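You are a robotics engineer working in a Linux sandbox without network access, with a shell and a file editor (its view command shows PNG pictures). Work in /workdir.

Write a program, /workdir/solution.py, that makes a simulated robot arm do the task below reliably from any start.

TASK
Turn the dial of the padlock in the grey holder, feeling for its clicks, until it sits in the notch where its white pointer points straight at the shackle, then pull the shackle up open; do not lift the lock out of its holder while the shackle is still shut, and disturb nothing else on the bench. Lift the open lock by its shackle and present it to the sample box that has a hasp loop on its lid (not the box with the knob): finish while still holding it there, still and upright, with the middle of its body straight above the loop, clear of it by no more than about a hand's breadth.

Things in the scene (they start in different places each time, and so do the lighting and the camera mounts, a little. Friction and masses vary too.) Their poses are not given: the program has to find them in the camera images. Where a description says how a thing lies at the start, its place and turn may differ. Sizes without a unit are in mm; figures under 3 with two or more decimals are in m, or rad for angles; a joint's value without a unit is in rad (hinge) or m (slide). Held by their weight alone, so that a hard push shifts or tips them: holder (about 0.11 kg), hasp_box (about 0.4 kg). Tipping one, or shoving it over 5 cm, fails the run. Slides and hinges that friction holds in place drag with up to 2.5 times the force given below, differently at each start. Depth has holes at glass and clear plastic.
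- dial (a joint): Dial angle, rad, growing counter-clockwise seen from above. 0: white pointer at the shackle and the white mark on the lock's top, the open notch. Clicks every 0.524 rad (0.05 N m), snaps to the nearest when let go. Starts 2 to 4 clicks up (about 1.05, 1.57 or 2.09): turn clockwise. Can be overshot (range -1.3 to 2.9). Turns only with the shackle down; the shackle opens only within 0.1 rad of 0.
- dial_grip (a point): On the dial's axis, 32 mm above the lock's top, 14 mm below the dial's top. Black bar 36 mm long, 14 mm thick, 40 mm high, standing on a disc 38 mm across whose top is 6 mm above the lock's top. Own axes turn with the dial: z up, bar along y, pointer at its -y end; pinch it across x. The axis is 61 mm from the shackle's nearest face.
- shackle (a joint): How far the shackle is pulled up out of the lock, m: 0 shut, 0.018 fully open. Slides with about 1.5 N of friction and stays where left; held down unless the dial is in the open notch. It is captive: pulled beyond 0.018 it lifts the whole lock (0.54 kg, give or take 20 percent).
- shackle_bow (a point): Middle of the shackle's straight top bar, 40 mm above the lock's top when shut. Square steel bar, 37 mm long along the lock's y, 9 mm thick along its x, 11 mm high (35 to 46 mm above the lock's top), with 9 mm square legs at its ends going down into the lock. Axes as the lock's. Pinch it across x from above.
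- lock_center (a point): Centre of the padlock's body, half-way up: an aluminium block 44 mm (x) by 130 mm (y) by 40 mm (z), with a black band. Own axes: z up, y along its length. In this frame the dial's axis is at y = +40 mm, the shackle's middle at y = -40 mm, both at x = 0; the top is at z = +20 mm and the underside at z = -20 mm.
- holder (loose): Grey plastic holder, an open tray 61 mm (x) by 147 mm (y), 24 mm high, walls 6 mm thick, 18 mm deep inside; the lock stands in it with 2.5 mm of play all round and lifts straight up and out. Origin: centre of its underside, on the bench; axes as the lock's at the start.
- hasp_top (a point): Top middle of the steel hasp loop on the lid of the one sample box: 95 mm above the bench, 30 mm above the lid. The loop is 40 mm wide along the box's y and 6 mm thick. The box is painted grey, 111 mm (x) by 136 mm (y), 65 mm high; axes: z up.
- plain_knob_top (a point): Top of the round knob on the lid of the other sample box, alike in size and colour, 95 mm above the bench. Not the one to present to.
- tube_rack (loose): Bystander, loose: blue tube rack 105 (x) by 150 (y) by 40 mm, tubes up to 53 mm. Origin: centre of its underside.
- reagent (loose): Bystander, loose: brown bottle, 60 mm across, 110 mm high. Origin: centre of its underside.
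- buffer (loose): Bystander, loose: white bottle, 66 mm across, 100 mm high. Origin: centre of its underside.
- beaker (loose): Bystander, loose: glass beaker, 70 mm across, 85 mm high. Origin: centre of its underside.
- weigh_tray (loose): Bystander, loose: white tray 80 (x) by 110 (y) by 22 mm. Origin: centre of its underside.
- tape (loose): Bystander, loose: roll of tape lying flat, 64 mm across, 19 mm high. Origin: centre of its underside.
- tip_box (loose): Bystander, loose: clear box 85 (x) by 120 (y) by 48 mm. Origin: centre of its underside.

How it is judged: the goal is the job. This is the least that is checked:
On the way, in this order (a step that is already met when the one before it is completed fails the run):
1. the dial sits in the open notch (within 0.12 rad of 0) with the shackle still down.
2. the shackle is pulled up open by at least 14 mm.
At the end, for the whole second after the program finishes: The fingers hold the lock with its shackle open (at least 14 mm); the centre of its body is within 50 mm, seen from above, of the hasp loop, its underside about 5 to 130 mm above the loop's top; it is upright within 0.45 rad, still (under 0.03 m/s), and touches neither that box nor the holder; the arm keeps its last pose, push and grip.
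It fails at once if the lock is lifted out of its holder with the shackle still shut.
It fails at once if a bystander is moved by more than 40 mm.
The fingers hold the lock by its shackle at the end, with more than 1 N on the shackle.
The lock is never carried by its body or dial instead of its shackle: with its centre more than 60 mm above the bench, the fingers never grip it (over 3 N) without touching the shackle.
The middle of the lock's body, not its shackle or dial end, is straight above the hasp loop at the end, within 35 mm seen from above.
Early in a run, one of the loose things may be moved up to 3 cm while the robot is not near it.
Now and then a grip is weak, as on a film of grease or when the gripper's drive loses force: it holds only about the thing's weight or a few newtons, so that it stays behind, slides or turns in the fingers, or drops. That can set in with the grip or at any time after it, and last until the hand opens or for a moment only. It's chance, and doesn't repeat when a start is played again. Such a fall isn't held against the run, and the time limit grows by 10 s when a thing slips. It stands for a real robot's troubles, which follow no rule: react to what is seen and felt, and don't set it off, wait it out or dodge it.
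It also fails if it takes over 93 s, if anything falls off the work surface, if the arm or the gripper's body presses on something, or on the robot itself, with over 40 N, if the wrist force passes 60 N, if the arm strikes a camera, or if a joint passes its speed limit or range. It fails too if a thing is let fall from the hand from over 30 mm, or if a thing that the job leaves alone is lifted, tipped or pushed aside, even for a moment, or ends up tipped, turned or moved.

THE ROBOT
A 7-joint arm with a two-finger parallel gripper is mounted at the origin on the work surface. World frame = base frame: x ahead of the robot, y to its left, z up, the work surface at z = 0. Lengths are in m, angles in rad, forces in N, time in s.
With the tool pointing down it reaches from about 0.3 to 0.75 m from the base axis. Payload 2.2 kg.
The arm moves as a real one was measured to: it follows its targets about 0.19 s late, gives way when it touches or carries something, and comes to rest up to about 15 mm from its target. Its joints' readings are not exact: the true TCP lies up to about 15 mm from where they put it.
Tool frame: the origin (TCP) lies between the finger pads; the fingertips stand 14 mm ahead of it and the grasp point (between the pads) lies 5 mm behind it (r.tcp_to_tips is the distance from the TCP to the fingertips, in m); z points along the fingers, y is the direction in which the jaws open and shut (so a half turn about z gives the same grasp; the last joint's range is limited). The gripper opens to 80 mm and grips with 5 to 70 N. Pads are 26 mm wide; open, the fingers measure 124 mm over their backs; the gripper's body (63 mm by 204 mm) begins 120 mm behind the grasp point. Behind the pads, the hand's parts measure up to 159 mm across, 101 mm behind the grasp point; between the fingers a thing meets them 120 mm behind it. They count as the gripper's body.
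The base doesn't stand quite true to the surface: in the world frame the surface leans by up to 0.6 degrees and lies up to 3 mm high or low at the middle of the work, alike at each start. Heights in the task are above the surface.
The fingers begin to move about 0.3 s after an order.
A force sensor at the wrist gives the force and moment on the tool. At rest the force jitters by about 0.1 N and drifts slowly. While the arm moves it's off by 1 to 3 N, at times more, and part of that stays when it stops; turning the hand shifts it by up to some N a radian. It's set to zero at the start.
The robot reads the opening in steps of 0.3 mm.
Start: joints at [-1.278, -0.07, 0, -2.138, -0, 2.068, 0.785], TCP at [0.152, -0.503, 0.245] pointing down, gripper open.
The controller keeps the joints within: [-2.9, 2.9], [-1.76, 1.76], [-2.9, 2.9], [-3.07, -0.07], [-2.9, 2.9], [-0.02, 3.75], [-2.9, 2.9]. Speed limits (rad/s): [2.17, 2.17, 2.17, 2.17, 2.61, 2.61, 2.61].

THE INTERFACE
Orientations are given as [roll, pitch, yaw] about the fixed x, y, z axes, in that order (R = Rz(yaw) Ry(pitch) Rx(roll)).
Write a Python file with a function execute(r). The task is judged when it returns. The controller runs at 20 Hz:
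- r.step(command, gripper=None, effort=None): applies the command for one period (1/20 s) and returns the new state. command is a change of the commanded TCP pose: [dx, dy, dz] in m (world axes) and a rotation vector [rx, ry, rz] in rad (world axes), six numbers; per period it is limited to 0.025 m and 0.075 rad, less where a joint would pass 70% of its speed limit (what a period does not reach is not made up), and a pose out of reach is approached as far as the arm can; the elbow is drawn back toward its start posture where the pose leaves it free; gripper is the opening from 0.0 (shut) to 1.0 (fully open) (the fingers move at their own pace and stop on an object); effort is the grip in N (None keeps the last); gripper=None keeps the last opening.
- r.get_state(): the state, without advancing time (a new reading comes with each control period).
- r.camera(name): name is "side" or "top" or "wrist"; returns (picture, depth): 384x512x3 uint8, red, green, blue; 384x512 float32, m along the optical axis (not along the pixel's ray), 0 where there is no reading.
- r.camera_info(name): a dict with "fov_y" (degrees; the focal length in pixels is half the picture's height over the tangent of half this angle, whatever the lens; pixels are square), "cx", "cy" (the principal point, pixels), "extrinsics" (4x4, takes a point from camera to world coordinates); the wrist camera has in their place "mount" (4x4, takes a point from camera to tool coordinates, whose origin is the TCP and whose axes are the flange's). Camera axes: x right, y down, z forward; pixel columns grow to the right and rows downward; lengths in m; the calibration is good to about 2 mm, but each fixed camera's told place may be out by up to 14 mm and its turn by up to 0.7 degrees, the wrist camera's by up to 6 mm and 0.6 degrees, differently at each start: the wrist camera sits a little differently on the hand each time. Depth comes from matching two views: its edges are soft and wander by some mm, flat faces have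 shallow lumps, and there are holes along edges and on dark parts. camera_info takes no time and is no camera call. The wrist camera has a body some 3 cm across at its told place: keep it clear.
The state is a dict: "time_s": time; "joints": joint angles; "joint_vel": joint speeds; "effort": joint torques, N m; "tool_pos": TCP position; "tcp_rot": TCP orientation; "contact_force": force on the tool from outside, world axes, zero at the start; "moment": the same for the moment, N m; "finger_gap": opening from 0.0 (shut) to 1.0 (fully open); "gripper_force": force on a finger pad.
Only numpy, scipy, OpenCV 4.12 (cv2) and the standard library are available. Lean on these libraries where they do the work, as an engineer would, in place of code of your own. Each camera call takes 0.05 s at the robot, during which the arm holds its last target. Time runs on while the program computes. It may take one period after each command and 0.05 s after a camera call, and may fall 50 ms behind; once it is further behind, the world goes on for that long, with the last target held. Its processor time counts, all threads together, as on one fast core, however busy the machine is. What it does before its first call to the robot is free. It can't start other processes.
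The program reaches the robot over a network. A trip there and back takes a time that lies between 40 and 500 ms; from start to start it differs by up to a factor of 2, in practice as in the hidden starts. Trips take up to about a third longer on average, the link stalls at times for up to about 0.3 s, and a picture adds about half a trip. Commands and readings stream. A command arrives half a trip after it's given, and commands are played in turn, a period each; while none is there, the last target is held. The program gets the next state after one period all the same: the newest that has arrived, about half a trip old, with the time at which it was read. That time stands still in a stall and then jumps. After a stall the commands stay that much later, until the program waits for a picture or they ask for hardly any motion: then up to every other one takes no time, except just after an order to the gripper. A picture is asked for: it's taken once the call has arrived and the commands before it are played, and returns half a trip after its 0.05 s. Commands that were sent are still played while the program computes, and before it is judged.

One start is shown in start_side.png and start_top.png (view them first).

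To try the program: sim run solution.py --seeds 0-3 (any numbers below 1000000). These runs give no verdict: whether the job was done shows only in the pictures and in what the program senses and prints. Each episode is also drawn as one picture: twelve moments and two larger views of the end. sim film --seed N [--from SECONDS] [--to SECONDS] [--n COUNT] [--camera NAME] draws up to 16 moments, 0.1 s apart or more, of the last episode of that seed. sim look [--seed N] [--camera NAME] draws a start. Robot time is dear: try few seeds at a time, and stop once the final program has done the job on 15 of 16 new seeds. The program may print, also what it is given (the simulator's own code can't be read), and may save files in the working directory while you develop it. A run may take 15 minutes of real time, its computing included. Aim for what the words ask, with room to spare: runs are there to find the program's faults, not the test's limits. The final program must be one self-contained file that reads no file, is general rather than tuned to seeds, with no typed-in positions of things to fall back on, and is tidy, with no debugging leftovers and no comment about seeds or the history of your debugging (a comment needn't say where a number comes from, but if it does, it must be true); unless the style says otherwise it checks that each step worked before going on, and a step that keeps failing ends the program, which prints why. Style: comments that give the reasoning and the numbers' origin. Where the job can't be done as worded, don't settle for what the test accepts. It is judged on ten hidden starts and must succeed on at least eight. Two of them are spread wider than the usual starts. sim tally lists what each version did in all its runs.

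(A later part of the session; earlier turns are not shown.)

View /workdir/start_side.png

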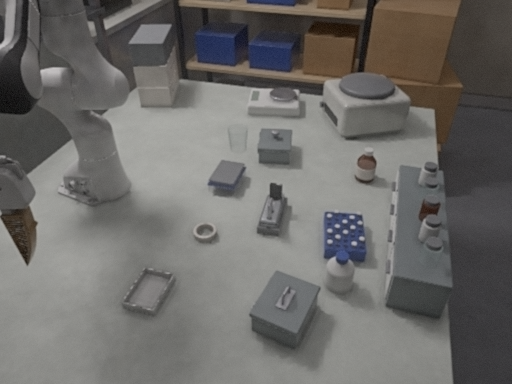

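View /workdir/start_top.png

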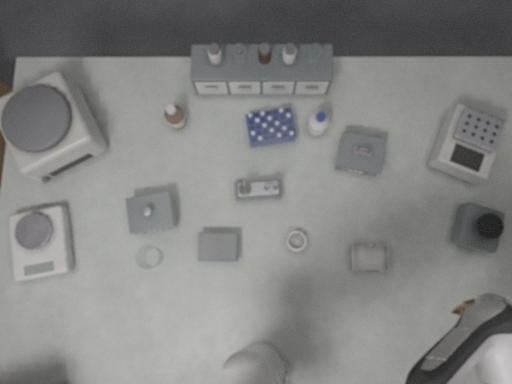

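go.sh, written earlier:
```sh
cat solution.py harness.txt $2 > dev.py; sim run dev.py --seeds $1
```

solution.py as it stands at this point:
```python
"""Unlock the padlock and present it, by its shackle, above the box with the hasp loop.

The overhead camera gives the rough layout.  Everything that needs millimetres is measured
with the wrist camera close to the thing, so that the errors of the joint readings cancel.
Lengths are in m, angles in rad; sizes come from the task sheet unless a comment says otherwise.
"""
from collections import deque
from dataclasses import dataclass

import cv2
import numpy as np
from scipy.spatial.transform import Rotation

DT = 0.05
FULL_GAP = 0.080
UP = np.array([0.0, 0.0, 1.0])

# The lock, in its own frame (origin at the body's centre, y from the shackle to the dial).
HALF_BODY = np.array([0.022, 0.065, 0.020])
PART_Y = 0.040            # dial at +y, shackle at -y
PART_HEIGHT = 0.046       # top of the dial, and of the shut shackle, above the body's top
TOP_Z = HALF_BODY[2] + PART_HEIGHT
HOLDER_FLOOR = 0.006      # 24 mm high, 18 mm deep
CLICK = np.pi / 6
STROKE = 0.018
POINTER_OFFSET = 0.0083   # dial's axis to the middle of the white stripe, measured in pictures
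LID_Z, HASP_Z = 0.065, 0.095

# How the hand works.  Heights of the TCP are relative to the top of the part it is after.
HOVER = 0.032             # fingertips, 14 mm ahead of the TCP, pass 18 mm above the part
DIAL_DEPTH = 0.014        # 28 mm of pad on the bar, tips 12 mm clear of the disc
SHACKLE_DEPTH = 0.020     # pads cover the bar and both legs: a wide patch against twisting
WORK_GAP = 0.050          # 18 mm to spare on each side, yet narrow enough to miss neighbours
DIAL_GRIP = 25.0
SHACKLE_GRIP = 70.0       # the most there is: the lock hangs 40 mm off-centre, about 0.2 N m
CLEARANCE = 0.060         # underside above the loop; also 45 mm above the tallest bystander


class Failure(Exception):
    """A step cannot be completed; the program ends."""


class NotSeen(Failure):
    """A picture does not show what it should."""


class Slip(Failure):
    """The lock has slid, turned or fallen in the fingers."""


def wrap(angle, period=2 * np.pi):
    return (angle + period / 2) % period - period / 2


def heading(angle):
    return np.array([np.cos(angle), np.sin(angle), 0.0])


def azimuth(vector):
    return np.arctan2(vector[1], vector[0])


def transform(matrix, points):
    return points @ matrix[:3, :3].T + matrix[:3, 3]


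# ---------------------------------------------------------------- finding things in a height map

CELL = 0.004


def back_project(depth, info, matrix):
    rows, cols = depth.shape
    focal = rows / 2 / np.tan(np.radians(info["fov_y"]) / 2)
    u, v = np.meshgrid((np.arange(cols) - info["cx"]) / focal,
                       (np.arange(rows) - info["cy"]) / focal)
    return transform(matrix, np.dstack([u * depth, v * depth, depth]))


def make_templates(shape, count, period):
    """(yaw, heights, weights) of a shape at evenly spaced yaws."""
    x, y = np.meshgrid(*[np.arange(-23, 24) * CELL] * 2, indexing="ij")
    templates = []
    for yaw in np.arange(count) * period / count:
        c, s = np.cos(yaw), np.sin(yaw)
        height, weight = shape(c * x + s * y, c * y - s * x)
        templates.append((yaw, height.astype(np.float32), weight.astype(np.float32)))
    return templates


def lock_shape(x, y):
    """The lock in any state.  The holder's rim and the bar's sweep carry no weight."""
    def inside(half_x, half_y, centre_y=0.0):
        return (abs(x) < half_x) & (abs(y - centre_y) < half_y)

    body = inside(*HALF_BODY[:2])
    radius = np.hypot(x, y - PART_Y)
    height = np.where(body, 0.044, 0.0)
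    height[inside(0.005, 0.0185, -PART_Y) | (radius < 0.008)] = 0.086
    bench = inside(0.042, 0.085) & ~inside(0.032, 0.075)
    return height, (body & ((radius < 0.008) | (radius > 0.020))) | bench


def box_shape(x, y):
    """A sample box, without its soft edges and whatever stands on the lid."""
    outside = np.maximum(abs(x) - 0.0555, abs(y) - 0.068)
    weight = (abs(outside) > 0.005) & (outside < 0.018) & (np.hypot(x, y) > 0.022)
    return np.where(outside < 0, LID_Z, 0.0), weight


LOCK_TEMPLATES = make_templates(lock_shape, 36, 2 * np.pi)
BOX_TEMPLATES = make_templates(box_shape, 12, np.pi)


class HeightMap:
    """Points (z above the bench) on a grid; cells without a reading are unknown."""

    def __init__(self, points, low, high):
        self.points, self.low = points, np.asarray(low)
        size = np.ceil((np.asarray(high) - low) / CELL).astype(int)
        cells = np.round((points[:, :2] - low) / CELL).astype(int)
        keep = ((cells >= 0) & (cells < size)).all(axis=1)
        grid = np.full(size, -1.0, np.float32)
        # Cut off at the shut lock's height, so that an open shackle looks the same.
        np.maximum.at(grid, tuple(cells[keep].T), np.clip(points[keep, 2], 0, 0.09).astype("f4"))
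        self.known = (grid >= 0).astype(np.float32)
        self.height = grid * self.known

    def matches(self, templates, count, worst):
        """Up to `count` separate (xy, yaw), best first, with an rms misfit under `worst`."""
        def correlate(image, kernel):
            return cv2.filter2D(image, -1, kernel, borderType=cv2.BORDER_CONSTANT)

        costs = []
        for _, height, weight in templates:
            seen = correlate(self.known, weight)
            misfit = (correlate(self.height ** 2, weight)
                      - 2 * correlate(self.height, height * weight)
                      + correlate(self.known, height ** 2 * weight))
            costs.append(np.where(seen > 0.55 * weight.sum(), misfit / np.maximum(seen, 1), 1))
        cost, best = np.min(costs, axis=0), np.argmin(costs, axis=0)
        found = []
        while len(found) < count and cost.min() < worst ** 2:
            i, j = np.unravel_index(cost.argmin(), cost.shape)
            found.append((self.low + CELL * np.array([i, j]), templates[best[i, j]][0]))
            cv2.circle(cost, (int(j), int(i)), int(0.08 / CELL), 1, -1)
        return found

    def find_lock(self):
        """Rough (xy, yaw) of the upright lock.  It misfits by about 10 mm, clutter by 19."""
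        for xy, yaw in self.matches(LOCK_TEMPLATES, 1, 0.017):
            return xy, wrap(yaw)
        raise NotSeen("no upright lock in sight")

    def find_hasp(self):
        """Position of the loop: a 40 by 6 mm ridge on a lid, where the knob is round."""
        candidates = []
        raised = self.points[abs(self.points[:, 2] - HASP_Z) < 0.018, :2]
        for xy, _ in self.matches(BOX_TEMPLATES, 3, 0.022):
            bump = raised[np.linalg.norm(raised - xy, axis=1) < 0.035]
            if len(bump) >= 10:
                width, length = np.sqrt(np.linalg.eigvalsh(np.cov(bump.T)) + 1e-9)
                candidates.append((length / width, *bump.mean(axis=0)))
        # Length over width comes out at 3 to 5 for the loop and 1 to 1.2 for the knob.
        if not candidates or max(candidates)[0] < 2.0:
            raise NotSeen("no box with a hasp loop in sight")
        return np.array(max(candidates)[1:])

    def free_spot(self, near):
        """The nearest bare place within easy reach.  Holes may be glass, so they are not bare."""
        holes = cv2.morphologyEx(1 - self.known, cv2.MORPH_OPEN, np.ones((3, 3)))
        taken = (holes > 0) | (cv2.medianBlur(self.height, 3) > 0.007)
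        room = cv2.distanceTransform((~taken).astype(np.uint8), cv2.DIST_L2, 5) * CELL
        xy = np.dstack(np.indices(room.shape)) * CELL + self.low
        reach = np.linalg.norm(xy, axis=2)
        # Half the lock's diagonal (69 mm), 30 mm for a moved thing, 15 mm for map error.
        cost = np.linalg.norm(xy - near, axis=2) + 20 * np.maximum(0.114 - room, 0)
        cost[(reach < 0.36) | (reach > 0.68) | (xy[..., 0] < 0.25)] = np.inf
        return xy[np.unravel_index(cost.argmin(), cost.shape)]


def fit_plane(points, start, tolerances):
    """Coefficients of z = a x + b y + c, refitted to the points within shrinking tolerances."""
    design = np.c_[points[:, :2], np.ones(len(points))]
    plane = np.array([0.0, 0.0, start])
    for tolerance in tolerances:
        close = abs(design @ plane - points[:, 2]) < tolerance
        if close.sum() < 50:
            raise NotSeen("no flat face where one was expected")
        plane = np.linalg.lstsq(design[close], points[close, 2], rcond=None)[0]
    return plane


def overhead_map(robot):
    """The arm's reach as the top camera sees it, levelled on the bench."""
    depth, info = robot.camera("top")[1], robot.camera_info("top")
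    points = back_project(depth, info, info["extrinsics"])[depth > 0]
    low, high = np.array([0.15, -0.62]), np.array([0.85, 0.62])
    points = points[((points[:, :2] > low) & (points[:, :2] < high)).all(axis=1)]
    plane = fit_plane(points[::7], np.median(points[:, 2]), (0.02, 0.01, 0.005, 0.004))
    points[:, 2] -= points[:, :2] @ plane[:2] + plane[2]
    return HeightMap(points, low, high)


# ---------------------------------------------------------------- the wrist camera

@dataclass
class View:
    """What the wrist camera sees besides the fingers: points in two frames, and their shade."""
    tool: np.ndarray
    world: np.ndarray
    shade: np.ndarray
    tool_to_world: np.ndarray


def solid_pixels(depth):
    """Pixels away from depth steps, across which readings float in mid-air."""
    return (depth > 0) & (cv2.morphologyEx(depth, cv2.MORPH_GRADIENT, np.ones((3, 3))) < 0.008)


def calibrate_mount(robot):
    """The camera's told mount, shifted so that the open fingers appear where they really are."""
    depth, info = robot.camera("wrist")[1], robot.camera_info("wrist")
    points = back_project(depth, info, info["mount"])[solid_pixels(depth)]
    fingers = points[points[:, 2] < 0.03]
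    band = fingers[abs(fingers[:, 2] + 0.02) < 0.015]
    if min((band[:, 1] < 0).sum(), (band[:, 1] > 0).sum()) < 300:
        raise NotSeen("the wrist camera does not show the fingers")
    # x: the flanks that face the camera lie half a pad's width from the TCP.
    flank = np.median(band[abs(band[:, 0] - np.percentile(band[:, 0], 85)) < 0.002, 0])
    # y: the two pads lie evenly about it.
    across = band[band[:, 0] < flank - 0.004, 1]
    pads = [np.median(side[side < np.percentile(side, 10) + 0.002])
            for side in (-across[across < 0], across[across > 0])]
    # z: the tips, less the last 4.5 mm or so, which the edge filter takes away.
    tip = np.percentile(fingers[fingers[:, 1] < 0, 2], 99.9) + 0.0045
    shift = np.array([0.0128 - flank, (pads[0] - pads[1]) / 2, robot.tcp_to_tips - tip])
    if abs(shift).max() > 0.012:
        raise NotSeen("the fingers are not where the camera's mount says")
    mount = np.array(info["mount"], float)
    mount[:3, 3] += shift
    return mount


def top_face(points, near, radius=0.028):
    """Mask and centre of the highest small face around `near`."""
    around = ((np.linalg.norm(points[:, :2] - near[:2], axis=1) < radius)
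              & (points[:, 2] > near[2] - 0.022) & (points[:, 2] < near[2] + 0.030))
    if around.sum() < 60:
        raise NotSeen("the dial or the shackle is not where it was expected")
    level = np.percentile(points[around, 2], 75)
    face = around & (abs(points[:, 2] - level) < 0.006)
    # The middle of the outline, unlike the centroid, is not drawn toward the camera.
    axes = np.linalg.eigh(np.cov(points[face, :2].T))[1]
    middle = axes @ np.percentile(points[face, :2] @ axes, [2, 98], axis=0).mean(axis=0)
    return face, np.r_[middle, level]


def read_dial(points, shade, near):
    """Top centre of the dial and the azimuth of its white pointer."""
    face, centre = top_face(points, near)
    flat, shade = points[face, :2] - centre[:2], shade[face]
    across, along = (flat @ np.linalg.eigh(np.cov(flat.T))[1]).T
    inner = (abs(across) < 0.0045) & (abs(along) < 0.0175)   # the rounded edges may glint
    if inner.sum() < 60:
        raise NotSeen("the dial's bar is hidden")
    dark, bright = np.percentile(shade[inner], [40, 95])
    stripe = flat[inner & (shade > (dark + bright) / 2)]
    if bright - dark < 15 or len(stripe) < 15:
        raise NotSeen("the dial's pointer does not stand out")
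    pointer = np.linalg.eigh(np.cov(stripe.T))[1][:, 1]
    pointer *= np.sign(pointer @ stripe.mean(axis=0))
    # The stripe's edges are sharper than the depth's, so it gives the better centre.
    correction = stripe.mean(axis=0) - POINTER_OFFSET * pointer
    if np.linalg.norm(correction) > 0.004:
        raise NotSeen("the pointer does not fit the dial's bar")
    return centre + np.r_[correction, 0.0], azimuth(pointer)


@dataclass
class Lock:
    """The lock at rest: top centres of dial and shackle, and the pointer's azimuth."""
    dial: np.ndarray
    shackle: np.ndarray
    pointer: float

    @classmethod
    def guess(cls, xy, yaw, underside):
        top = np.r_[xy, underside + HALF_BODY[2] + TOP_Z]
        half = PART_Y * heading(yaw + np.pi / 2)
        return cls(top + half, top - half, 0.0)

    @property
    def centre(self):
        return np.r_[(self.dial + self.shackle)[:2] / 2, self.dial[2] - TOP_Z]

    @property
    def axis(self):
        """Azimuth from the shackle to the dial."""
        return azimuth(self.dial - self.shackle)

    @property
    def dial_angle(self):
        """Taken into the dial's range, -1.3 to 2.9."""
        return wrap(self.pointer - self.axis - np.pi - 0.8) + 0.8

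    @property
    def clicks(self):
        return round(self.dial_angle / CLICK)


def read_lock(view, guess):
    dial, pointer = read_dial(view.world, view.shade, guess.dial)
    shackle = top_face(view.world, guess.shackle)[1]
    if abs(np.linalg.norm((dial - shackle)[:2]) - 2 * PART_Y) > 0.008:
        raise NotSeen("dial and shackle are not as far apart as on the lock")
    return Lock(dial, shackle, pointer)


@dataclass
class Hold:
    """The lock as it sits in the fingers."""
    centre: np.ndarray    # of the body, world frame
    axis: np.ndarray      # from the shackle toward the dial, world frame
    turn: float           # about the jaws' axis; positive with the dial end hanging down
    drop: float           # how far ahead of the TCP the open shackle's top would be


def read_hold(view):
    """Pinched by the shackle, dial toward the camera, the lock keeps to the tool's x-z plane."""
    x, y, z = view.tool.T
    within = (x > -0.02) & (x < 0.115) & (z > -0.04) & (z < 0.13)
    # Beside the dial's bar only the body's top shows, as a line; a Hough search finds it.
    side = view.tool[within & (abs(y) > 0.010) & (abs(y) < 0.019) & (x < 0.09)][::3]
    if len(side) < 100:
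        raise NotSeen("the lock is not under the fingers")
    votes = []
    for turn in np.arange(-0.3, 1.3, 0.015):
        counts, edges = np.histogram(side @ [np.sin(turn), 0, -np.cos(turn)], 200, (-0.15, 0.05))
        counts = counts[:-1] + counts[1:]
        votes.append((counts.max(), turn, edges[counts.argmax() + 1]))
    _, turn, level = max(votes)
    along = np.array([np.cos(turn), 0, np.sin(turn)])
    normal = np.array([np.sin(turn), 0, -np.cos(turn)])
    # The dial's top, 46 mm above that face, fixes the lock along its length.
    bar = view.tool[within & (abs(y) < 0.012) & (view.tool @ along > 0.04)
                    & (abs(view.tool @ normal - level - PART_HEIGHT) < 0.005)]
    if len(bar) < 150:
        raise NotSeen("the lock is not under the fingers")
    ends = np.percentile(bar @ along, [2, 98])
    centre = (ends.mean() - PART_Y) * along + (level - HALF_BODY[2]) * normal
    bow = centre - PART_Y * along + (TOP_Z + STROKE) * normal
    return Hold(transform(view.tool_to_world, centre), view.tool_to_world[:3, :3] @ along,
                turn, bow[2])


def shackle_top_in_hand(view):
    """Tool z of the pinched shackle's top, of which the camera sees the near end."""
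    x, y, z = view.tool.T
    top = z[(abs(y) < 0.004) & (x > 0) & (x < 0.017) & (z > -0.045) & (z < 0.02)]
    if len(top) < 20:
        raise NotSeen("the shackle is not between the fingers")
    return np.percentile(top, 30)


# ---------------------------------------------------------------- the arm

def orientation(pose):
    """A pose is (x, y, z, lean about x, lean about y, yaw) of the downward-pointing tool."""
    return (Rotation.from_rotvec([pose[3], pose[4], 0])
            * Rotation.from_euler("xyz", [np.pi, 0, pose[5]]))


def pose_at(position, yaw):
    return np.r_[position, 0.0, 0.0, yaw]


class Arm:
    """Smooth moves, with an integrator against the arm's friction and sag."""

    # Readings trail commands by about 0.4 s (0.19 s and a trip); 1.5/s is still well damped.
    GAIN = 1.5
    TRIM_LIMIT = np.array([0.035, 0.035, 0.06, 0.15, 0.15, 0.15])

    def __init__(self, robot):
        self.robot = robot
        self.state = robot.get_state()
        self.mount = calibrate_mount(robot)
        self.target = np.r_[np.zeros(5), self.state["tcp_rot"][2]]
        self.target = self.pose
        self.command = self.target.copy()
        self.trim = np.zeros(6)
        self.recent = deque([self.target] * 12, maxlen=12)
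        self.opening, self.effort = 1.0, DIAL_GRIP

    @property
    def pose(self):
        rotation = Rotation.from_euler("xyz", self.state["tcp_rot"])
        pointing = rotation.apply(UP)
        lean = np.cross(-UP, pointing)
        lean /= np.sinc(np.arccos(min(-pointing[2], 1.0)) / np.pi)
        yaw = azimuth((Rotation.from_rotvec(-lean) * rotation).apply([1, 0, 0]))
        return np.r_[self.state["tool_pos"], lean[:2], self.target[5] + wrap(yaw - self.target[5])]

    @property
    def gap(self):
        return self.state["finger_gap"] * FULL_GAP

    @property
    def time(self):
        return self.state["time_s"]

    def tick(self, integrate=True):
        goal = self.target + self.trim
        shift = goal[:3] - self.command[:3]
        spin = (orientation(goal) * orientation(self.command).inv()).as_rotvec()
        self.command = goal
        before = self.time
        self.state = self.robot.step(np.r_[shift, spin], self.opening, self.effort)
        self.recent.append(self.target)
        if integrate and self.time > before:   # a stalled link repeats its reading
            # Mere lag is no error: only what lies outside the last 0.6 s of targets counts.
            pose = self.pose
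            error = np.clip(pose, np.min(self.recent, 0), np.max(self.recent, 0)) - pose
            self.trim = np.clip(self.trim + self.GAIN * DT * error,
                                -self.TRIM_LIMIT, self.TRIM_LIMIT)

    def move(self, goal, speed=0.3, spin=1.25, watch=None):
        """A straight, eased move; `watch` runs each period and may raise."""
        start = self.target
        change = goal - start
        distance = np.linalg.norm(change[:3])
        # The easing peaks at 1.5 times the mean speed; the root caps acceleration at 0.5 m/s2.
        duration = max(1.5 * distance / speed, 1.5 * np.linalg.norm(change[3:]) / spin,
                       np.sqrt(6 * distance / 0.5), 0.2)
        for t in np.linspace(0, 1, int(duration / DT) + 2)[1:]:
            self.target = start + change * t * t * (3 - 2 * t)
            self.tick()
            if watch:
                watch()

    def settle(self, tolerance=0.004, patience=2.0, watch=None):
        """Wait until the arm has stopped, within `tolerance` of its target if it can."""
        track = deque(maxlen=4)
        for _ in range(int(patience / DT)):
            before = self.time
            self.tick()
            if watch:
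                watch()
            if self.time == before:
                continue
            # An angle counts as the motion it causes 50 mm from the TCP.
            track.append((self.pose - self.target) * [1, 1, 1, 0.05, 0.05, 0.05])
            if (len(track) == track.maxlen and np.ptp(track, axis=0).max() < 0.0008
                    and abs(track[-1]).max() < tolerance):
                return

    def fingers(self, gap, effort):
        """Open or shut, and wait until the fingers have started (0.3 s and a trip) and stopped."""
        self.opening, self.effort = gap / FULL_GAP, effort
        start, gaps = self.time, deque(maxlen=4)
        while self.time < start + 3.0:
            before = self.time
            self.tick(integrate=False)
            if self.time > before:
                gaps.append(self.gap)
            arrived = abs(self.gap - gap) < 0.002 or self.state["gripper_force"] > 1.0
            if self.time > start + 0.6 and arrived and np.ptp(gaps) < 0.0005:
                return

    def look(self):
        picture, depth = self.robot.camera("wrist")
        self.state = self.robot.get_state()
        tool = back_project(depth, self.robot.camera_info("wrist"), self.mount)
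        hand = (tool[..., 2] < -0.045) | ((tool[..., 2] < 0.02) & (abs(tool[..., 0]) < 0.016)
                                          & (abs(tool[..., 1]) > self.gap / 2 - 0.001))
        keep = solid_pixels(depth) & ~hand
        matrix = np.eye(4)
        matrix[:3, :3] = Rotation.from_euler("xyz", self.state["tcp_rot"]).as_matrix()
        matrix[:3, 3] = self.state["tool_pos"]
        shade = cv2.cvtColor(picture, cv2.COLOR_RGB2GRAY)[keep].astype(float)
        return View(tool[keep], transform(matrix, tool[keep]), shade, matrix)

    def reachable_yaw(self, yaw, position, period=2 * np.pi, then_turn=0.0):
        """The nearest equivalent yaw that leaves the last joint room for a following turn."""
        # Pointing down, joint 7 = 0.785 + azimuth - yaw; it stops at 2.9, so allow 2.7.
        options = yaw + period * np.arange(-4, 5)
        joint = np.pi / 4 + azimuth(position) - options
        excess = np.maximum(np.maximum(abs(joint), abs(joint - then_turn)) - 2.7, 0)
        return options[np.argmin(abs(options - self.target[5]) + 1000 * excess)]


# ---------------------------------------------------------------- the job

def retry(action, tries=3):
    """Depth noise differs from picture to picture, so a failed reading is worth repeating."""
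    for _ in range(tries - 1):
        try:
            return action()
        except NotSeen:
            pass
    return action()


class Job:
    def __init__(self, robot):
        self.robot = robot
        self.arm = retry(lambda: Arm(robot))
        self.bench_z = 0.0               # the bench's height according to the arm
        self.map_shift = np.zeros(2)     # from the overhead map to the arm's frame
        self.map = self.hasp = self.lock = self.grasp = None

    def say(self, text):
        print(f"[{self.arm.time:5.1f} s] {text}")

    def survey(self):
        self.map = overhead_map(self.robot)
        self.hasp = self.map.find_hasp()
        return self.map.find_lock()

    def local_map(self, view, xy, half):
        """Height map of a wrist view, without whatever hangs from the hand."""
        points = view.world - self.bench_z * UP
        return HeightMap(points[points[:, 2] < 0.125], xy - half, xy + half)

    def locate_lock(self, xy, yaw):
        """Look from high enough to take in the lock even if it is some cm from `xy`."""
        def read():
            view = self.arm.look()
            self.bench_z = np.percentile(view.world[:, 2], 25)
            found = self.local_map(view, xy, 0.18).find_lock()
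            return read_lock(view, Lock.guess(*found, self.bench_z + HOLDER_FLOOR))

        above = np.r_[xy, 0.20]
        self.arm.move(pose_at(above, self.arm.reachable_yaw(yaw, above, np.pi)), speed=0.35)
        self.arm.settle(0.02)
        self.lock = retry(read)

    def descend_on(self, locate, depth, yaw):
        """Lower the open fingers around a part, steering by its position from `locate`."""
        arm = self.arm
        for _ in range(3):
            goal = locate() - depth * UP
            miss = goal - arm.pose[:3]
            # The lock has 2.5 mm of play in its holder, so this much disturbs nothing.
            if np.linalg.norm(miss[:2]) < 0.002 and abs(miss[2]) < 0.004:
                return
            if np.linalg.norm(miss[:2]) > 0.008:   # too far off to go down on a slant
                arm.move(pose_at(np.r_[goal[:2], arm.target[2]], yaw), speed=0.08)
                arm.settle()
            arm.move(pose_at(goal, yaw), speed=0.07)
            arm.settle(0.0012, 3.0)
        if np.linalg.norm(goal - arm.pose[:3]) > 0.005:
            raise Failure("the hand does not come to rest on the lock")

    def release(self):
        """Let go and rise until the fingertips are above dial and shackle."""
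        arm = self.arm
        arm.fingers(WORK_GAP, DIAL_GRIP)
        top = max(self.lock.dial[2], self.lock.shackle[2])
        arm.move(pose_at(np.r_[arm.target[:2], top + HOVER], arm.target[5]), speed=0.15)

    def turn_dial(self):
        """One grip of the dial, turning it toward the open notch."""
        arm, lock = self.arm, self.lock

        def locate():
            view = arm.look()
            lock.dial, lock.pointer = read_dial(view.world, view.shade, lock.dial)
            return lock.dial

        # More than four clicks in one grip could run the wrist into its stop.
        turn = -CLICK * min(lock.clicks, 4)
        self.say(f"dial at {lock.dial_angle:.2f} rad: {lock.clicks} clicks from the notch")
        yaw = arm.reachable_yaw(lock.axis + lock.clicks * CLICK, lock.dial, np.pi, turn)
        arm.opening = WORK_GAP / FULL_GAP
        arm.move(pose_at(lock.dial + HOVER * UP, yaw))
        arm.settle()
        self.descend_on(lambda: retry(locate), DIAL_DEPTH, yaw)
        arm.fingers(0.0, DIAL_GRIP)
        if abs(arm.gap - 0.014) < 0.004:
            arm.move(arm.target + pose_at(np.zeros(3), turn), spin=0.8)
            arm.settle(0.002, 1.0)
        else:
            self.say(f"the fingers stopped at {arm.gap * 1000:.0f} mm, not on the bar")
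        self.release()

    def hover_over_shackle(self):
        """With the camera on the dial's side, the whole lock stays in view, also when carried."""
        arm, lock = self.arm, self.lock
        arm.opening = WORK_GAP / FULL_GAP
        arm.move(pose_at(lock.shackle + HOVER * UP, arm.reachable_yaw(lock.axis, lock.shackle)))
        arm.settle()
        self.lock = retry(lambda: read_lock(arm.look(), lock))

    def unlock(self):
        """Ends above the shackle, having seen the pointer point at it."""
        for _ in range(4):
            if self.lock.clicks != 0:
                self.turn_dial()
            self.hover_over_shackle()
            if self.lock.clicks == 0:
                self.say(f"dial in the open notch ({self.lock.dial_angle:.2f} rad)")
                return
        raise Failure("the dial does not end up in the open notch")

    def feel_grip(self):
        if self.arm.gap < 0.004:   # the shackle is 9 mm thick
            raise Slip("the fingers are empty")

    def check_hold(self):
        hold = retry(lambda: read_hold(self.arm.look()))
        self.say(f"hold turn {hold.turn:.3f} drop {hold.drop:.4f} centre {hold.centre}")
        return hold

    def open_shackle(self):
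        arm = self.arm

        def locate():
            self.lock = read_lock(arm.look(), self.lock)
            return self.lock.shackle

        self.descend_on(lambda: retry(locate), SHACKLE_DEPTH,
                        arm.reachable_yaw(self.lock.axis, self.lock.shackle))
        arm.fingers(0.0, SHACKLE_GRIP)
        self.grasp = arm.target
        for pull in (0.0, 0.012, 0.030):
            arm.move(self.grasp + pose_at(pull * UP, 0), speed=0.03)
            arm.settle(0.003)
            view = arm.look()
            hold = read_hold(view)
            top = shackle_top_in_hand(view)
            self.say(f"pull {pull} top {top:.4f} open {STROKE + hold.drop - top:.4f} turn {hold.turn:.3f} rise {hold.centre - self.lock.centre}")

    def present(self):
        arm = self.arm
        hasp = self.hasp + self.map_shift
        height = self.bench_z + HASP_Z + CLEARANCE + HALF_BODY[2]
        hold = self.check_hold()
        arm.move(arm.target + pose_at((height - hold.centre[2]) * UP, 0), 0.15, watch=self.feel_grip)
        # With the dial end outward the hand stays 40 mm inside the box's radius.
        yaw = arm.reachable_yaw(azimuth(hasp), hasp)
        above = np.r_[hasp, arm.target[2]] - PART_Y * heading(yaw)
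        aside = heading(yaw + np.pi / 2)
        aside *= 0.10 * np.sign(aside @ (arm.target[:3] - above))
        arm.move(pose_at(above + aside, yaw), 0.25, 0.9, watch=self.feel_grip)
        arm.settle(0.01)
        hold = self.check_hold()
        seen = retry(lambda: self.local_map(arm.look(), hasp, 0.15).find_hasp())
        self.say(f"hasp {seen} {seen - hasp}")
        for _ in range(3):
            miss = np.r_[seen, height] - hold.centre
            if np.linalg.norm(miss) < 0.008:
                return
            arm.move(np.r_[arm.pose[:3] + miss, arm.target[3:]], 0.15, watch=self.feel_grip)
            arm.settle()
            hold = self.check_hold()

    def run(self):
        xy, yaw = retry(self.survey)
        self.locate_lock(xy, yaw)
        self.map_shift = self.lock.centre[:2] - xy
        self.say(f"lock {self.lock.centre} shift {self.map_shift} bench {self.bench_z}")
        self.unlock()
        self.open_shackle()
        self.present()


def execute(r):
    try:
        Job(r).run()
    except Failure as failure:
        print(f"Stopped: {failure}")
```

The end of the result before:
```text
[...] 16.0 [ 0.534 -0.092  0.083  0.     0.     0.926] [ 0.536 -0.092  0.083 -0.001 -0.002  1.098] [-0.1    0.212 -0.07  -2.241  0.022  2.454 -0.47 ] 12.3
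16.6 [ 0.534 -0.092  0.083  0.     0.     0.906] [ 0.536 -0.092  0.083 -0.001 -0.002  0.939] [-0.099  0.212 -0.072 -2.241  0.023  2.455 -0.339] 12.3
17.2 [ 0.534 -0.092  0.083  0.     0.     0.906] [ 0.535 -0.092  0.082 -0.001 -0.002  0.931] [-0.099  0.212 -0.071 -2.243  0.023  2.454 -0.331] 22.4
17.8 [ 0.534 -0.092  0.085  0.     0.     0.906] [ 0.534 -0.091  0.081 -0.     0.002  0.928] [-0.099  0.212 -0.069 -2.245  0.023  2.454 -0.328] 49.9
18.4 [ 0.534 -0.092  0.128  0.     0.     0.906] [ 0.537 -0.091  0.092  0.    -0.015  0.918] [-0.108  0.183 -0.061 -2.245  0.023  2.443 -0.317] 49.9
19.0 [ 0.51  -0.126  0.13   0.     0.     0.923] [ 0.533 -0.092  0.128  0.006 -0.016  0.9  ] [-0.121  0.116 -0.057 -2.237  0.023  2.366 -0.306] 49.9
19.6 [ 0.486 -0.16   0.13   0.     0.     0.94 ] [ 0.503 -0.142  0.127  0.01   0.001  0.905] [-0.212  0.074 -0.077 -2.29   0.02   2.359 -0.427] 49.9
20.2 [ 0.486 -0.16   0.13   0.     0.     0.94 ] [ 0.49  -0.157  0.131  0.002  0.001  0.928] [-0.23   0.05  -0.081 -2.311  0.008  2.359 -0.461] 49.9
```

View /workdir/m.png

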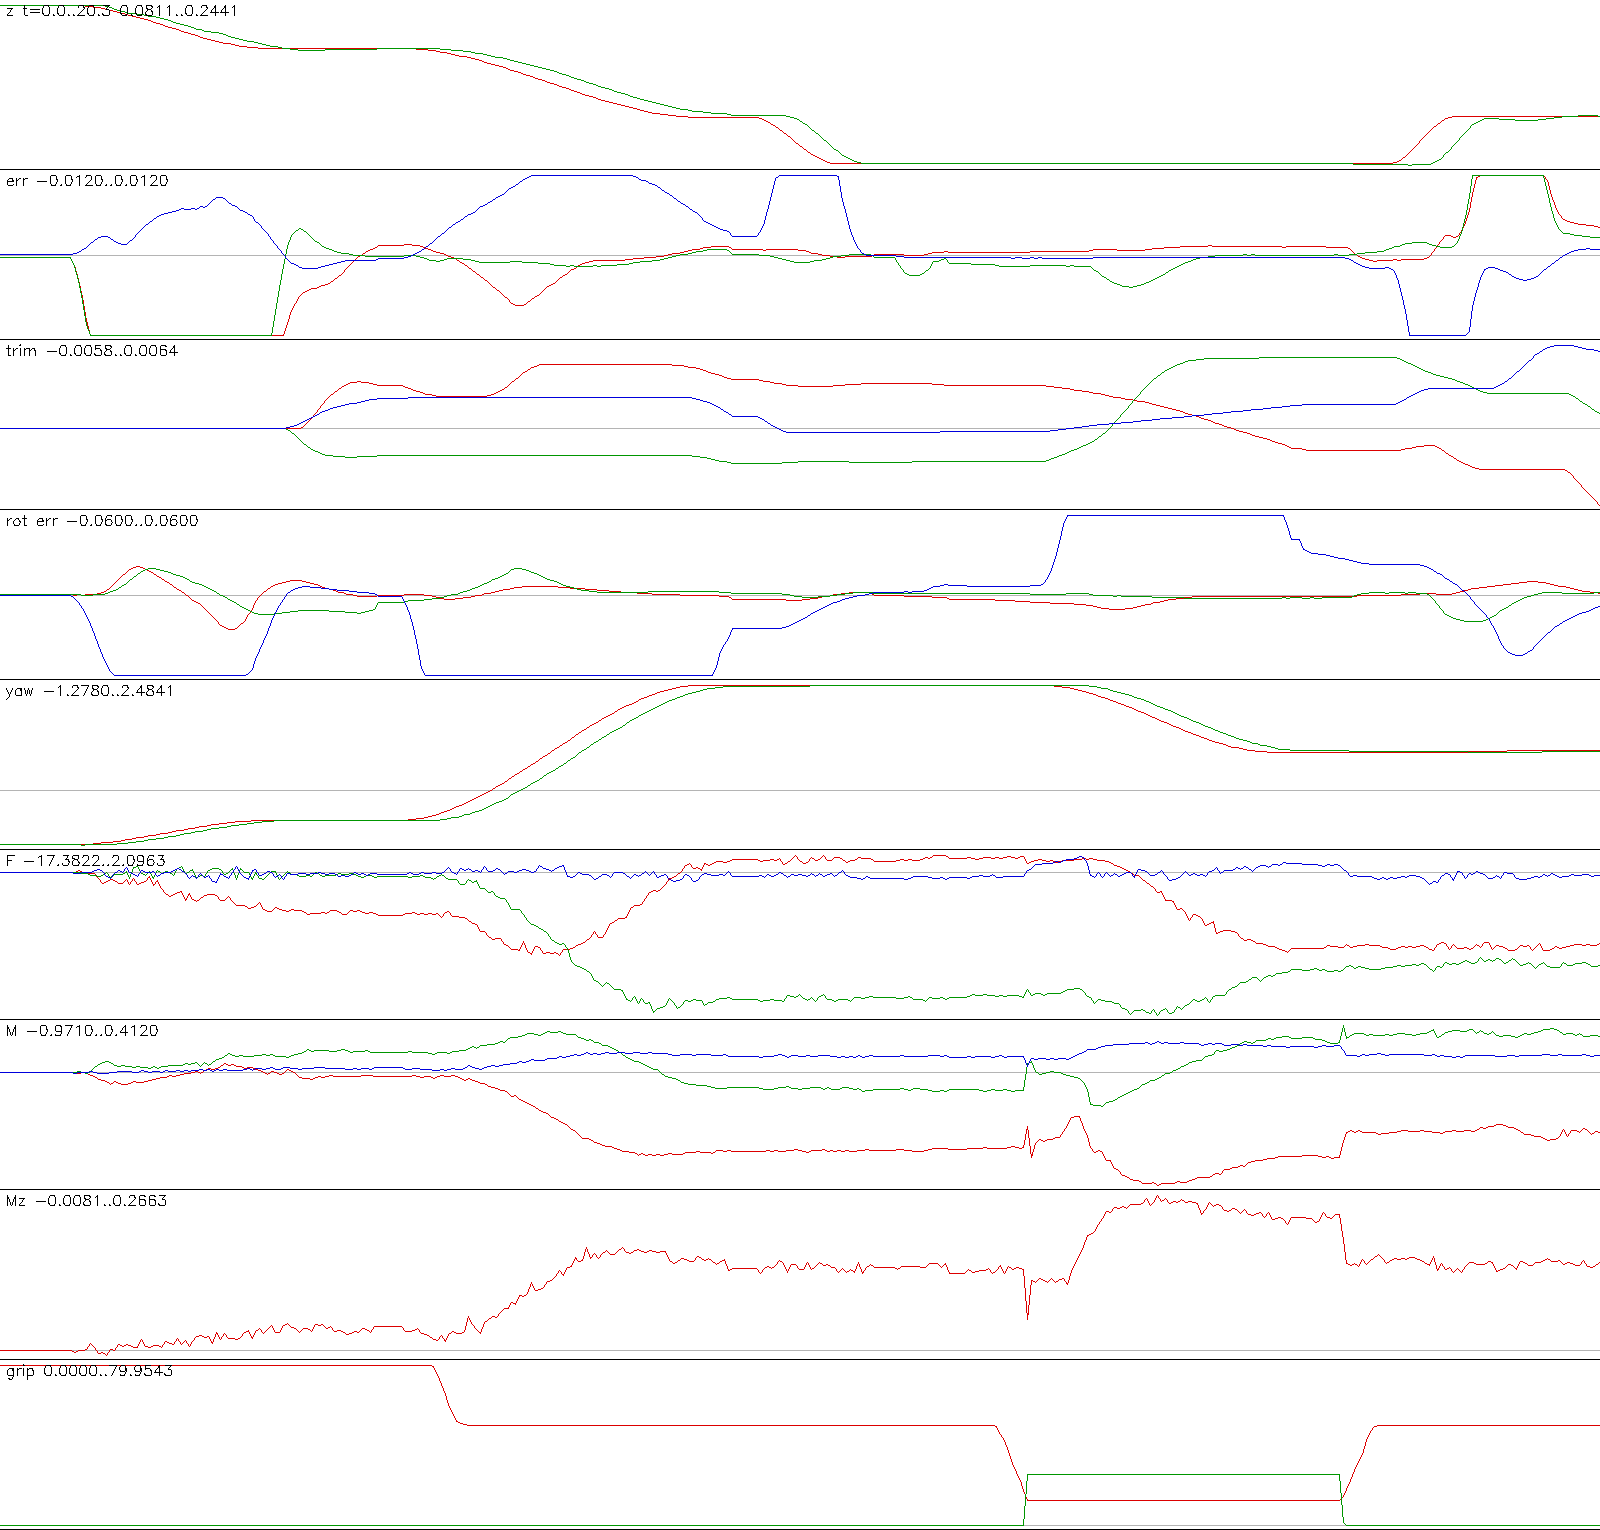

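```bash
cd /workdir; python3 - <<'E'
s=open('solution.py').read()
def rep(a,b,n=1):
    global s
    assert s.count(a)>=1,a
    s=s.replace(a,b)
rep('''DIAL_GRIP = 25.0
''','''DIAL_GRIP = 40.0
# On its own weight the holder can spin on the bench (at about 0.09 N m) before the dial clicks.
# This much push more than trebles its grip on the bench.
DIAL_PRESS = 16.0
''')
rep('''    """The lock has slid, turned or fallen in the fingers."""
''','''    """The lock has slid, turned or fallen in the fingers."""


class NoClick(Failure):
    """The hand turns but the dial does not."""
''')
rep('''        self.opening, self.effort = 1.0, DIAL_GRIP
''','''        self.opening, self.effort = 1.0, DIAL_GRIP
        self.wanted_force = None
''')
rep('''            self.trim = np.clip(self.trim''','''            if self.wanted_force is not None:   # the arm gives roughly 1 mm per N
                error[2] = 0.001 * (self.state["contact_force"][2] - self.wanted_force)
            self.trim = np.clip(self.trim''')
rep('''    def fingers(self''','''    @contextmanager
    def pressing(self, force):
        """Push down on the gripped thing for the length of a `with` block."""
        slack, zero = self.trim.copy(), self.state["contact_force"][2]
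        self.wanted_force = zero + force
        for _ in range(int(3.0 / DT)):
            self.tick()
            if self.state["contact_force"][2] - zero > 0.75 * force:
                break
        yield
        # Unload before letting go, or the hand would lunge.  The fingers may have slid down.
        self.wanted_force = None
        self.target = np.r_[self.target[:2], self.pose[2], self.target[3:]]
        slack[5] = self.trim[5]
        for self.trim in np.linspace(self.trim, slack, 14):
            self.tick(integrate=False)

    def fingers(self''')
rep('from dataclasses','from contextlib import contextmanager\nfrom dataclasses')
rep('''class Job:''','''class ClickCounter:
    """Feels the dial leave each notch: the torque against the hand then jumps by about 0.1 N m.

    The sensor's zero drifts as the hand turns, but by only a quarter of that within 0.2 rad.
    """

    def __init__(self, arm, direction):
        self.arm, self.direction = arm, direction
        self.start = arm.pose[5]
        self.samples, self.clicks = [], []

    def __call__(self):
        turned = self.direction * (self.arm.pose[5] - self.start)
        torque = -self.direction * self.arm.state["moment"][2]
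        self.samples.append((turned, torque))
        floor = min(m for angle, m in self.samples if angle > turned - 0.2)
        if torque - floor > 0.05 and (not self.clicks or turned > self.clicks[-1] + 0.3):
            self.clicks.append(turned)
        if turned > max(self.clicks, default=0.0) + 1.5 * CLICK:
            raise NoClick


class Job:''')
a=s.index('        arm.fingers(0.0, DIAL_GRIP)');b=s.index('    def unlock')
s=s[:a]+'''        arm.fingers(0.0, DIAL_GRIP)
        if abs(arm.gap - 0.013) < 0.004:   # the bar is 14 mm thick and the pads give a little
            with arm.pressing(press):
                counter = ClickCounter(arm, np.sign(turn))
                try:
                    arm.move(arm.target + pose_at(np.zeros(3), turn), spin=0.7, watch=counter)
                    arm.settle(0.003, 0.8, watch=counter)
                except NoClick:
                    self.say("the clicks have stopped: the grip or the holder is slipping")
            self.say(f"felt {len(counter.clicks)} clicks {np.array(counter.clicks)}")
        else:
            self.say(f"the fingers stopped at {arm.gap * 1000:.0f} mm, not on the bar")
        self.release()

    def hover_over_shackle(self):
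        """With the camera on the dial's side, the whole lock stays in view, also when carried."""
        arm, lock = self.arm, self.lock
        arm.opening = WORK_GAP / FULL_GAP
        arm.move(pose_at(lock.shackle + HOVER * UP, arm.reachable_yaw(lock.axis, lock.shackle)))
        arm.settle()
        self.lock = retry(lambda: read_lock(arm.look(), lock))

'''+s[b:]
rep('def turn_dial(self):','def turn_dial(self, press):')
a=s.index('    def unlock');b=s.index('def execute')
s=s[:a]+'''    def unlock(self):
        """Ends above the shackle, having seen the pointer point at it."""
        for attempt in range(4):
            try:
                if self.lock.clicks != 0:
                    self.turn_dial(DIAL_PRESS + 4 * attempt)
                self.hover_over_shackle()
            except NotSeen as trouble:
                self.say(f"{trouble}; looking again from higher up")
                self.locate_lock(self.lock.centre[:2], self.lock.axis - np.pi / 2)
                continue
            if self.lock.clicks == 0:
                self.say(f"dial in the open notch ({self.lock.dial_angle:.2f} rad)")
                return
        raise Failure("the dial does not end up in the open notch")

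    def feel_grip(self):
        """Runs in every period while the lock is held."""
        if self.arm.gap < 0.003:   # the shackle holds the fingers 6 to 9 mm apart
            raise Slip("the fingers are empty")
        if self.arm.state["gripper_force"] < 0.4 * SHACKLE_GRIP:
            raise Slip("the grip has lost its force")

    def check_hold(self, view=None):
        """How the lock hangs; a Slip if it has turned or slid since it was gripped."""
        try:
            hold = read_hold(view) if view else retry(lambda: read_hold(self.arm.look()), 2)
        except NotSeen as trouble:
            raise Slip(str(trouble)) from None
        self.say(f"hold turn {hold.turn:.3f} drop {hold.drop:.4f} centre {hold.centre}")
        if abs(hold.turn) > 0.15:
            raise Slip(f"the lock has turned {hold.turn:.2f} rad in the fingers")
        if hold.drop > 0.010 - SHACKLE_DEPTH:
            raise Slip("the shackle has slid in the fingers")
        return hold

    def open_shackle(self):
        """Pinch the shackle and pull until the lock hangs from it, still within the holder."""
        arm = self.arm

        def locate():
            self.lock = read_lock(arm.look(), self.lock)
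            return self.lock.shackle

        self.descend_on(lambda: retry(locate), SHACKLE_DEPTH,
                        arm.reachable_yaw(self.lock.axis, self.lock.shackle))
        arm.fingers(0.0, SHACKLE_GRIP)
        self.feel_grip()
        # 10 mm more than the stroke: even a jammed shackle could not take the lock far.
        travel = STROKE - (self.lock.shackle[2] - self.lock.dial[2])
        start = arm.target
        for pull in [0.012] * int(travel > 0.012) + [travel + 0.010]:
            arm.trim[2] += 0.006
            arm.move(start + pose_at(pull * UP, 0), speed=0.04, watch=self.feel_grip)
            arm.settle(0.004, watch=self.feel_grip)
            view = arm.look()
            hold = self.check_hold(view)
            opened = STROKE + hold.drop - shackle_top_in_hand(view)
            self.say(f"shackle open by {opened * 1000:.0f} mm")
            if opened < min(pull - 0.008, STROKE - 0.003):
                raise Slip("the shackle has not come up with the hand")
        return hold

    def present(self, hold):
        """Lift the lock above everything on the bench and centre its body over the loop."""
        arm = self.arm
        hasp = self.hasp + self.map_shift
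        height = self.bench_z + HASP_Z + CLEARANCE + HALF_BODY[2]
        arm.move(arm.target + pose_at((height - hold.centre[2]) * UP, 0), 0.2, watch=self.feel_grip)
        # With the dial end outward the hand stays 40 mm inside the box's radius.
        yaw = arm.reachable_yaw(azimuth(hasp), hasp)
        above = np.r_[hasp, arm.target[2]] - PART_Y * heading(yaw)
        # Stop beside the box first: from straight above, the lock hides the loop.
        aside = heading(yaw + np.pi / 2)
        aside *= 0.10 * np.sign(aside @ (arm.target[:3] - above))
        arm.move(pose_at(above + aside, yaw), 0.25, 1.0, watch=self.feel_grip)
        arm.settle(0.02, watch=self.feel_grip)
        hold = self.check_hold()
        seen = retry(lambda: self.local_map(arm.look(), hasp, 0.15).find_hasp())
        self.say(f"hasp {seen} {seen - hasp}")
        for _ in range(4):
            miss = np.r_[seen, height] - hold.centre
            if np.linalg.norm(miss) < 0.010:
                self.say(f"presenting the lock, {np.linalg.norm(miss[:2]) * 1000:.0f} mm off centre")
                return
            arm.move(np.r_[arm.pose[:3] + miss, arm.target[3:]], 0.15, watch=self.feel_grip)
            arm.settle(0.005, watch=self.feel_grip)
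            hold = self.check_hold()
        raise Failure("the lock does not come to rest above the loop")

    def hanging(self):
        """The hold, or None if the lock is no longer in the fingers."""
        self.arm.settle(0.02, 0.6)
        try:
            return retry(lambda: read_hold(self.arm.look()), 2) if self.arm.gap > 0.003 else None
        except NotSeen:
            return None

    def put_down(self):
        """Stand the lock where it came from if it has hardly left, else on bare bench."""
        arm, hold = self.arm, self.hanging()
        floor = self.lock.centre[2] - HALF_BODY[2]
        standing = 2 * HALF_BODY[2] + PART_HEIGHT + STROKE   # floor to the open shackle's top
        if hold and hold.bow[2] > floor + standing + 0.016:
            floor = self.bench_z
            spot = self.map.free_spot(hold.centre[:2] - self.map_shift) + self.map_shift
            self.say(f"setting the lock down at {spot.round(2)}")
            # High enough for the dial end, hanging up to 40 mm low, to pass over everything.
            cruise = max(arm.target[2], self.bench_z + HASP_Z + CLEARANCE + standing - SHACKLE_DEPTH)
            arm.move(np.r_[arm.target[:2], cruise, arm.target[3:]], 0.2)
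            arm.move(pose_at(np.r_[spot, cruise] - PART_Y * heading(arm.target[5]), arm.target[5]))
            # Lean the hand so that a lock that is stuck askew comes down flat.
            lean = -hold.turn * heading(arm.target[5] + np.pi / 2)[:2]
            low = floor + standing + 0.045 - SHACKLE_DEPTH
            arm.move(np.r_[arm.target[:2], low, lean, arm.target[5]], 0.2)
            hold = self.hanging()
        if hold:
            # Stop 3 mm short: pressing on would push the shackle shut.
            sink = max(hold.bow[2] - floor - standing - 0.003, 0)
            arm.move(np.r_[arm.target[:2], arm.pose[2] - sink, arm.target[3:]], 0.05)
            arm.settle(0.004, 1.5)
        arm.fingers(WORK_GAP, SHACKLE_GRIP)
        arm.trim[2] = 0.0   # the lock's weight is gone
        back = -0.06 * orientation(arm.target).apply(UP)
        arm.move(arm.target + pose_at(back, 0), 0.2)

    def run(self):
        xy, yaw = retry(self.survey)
        self.locate_lock(xy, yaw)
        self.map_shift = self.lock.centre[:2] - xy
        self.say(f"lock {self.lock.centre} shift {self.map_shift} bench {self.bench_z}")
        for _ in range(4):
            self.unlock()
            try:
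                self.present(self.open_shackle())
                return
            except Slip as trouble:
                self.say(f"{trouble}; taking a fresh grip")
            self.put_down()
            arm = self.arm
            self.locate_lock(arm.target[:2] + PART_Y * heading(arm.target[5])[:2], arm.target[5])
        raise Failure("the lock keeps slipping")


'''+s[b:]
rep('''    axis: np.ndarray      # from the shackle toward the dial, world frame
''','''    bow: np.ndarray       # top of the shackle if fully open, world frame
''')
rep('''view.tool_to_world[:3, :3] @ along,
''','''transform(view.tool_to_world, bow),
''')
rep('self.map = self.hasp = self.lock = self.grasp = None','self.map = self.hasp = self.lock = None')
open('solution.py','w').write(s)
E
sh go.sh 0,2,3
```

```text
seed 0: ran (43.73 s, 0.49 s of it while the program computed)
  peaks (forces smoothed over 0.04 s; joint_speed as a share of its limit): {'wrist_N': 18.3, 'joint_speed': 0.46}
  printed:
    [  4.8 s] lock [ 0.5104 -0.1283  0.0313] shift [-0.0036 -0.0123] bench 0.0034257640045125687
    [  4.8 s] dial at 1.56 rad: 3 clicks from the notch
    [ 18.6 s] felt 3 clicks [0.03   0.5645 1.093 ]
    [ 23.0 s] dial in the open notch (-0.00 rad)
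    [ 33.4 s] hold turn 0.015 drop -0.0250 centre [ 0.5119 -0.1249  0.0313]
    [ 33.4 s] shackle open by 13 mm
    [ 35.5 s] hold turn 0.015 drop -0.0200 centre [ 0.5054 -0.1235  0.043 ]
    [ 35.5 s] shackle open by 18 mm
    [ 39.8 s] hold turn 0.015 drop -0.0200 centre [ 0.5558 -0.2706  0.1746]
    [ 40.0 s] hasp [ 0.5049 -0.3769] [ 0.0011 -0.0214]
    [ 42.0 s] hold turn 0.015 drop -0.0200 centre [ 0.5012 -0.3804  0.1788]
    [ 42.0 s] presenting the lock, 5 mm off centre
    log 21768332
seed 2: ran (45.38 s, 0.53 s of it while the program computed)
  peaks (forces smoothed over 0.04 s; joint_speed as a share of its limit): {'wrist_N': 18.21, 'joint_speed': 0.49}
  printed:
    [  4.7 s] lock [ 0.6062 -0.0705  0.0308] shift [-0.0078 -0.0185] bench 0.001492486711694982
    [  4.7 s] dial at 1.03 rad: 2 clicks from the notch
    [ 15.7 s] felt 2 clicks [0.0229 0.5902]
    [ 23.4 s] dial in the open notch (-0.04 rad)
    [ 33.3 s] hold turn 0.030 drop -0.0231 centre [ 0.6078 -0.0666  0.0312]
    [ 33.3 s] shackle open by 15 mm
    [ 36.1 s] hold turn 0.015 drop -0.0200 centre [ 0.6006 -0.0643  0.0393]
    [ 36.1 s] shackle open by 18 mm
    [ 41.6 s] hold turn 0.015 drop -0.0200 centre [ 0.5459 -0.299   0.1759]
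    [ 41.8 s] hasp [ 0.5029 -0.3798] [0.0113 0.0025]
    [ 43.5 s] hold turn 0.045 drop -0.0211 centre [ 0.4985 -0.3733  0.1765]
    [ 43.5 s] presenting the lock, 8 mm off centre
    log 21769035
seed 3: ran (45.2 s, 0.56 s of it while the program computed)
  peaks (forces smoothed over 0.04 s; joint_speed as a share of its limit): {'wrist_N': 19.92, 'joint_speed': 0.5}
  printed:
    [  5.2 s] lock [ 0.4359 -0.1244  0.031 ] shift [-0.0021 -0.0004] bench 0.00368358495428224
    [  5.2 s] dial at 2.08 rad: 4 clicks from the notch
    [ 19.4 s] felt 4 clicks [0.0143 0.5542 1.0932 1.616 ]
    [ 26.0 s] dial in the open notch (0.00 rad)
    [ 33.8 s] hold turn 0.030 drop -0.0251 centre [ 0.4381 -0.1189  0.0301]
    [ 33.8 s] shackle open by 13 mm
    [ 35.3 s] hold turn 0.045 drop -0.0211 centre [ 0.4381 -0.1191  0.0425]
    [ 35.3 s] shackle open by 16 mm
    [ 40.5 s] hold turn 0.045 drop -0.0212 centre [ 0.6495 -0.1705  0.1747]
    [ 40.8 s] hasp [ 0.6412 -0.2835] [ 0.02   -0.0193]
    [ 43.2 s] hold turn 0.030 drop -0.0201 centre [ 0.6426 -0.2858  0.1783]
    [ 43.2 s] presenting the lock, 3 mm off centre
    log 21768607
seed 0 drawn, picture: /workdir/pics/film_15_0.png
seed 2 drawn, picture: /workdir/pics/film_15_2.png
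seed 3 drawn, picture: /workdir/pics/film_15_3.png
3 run
```

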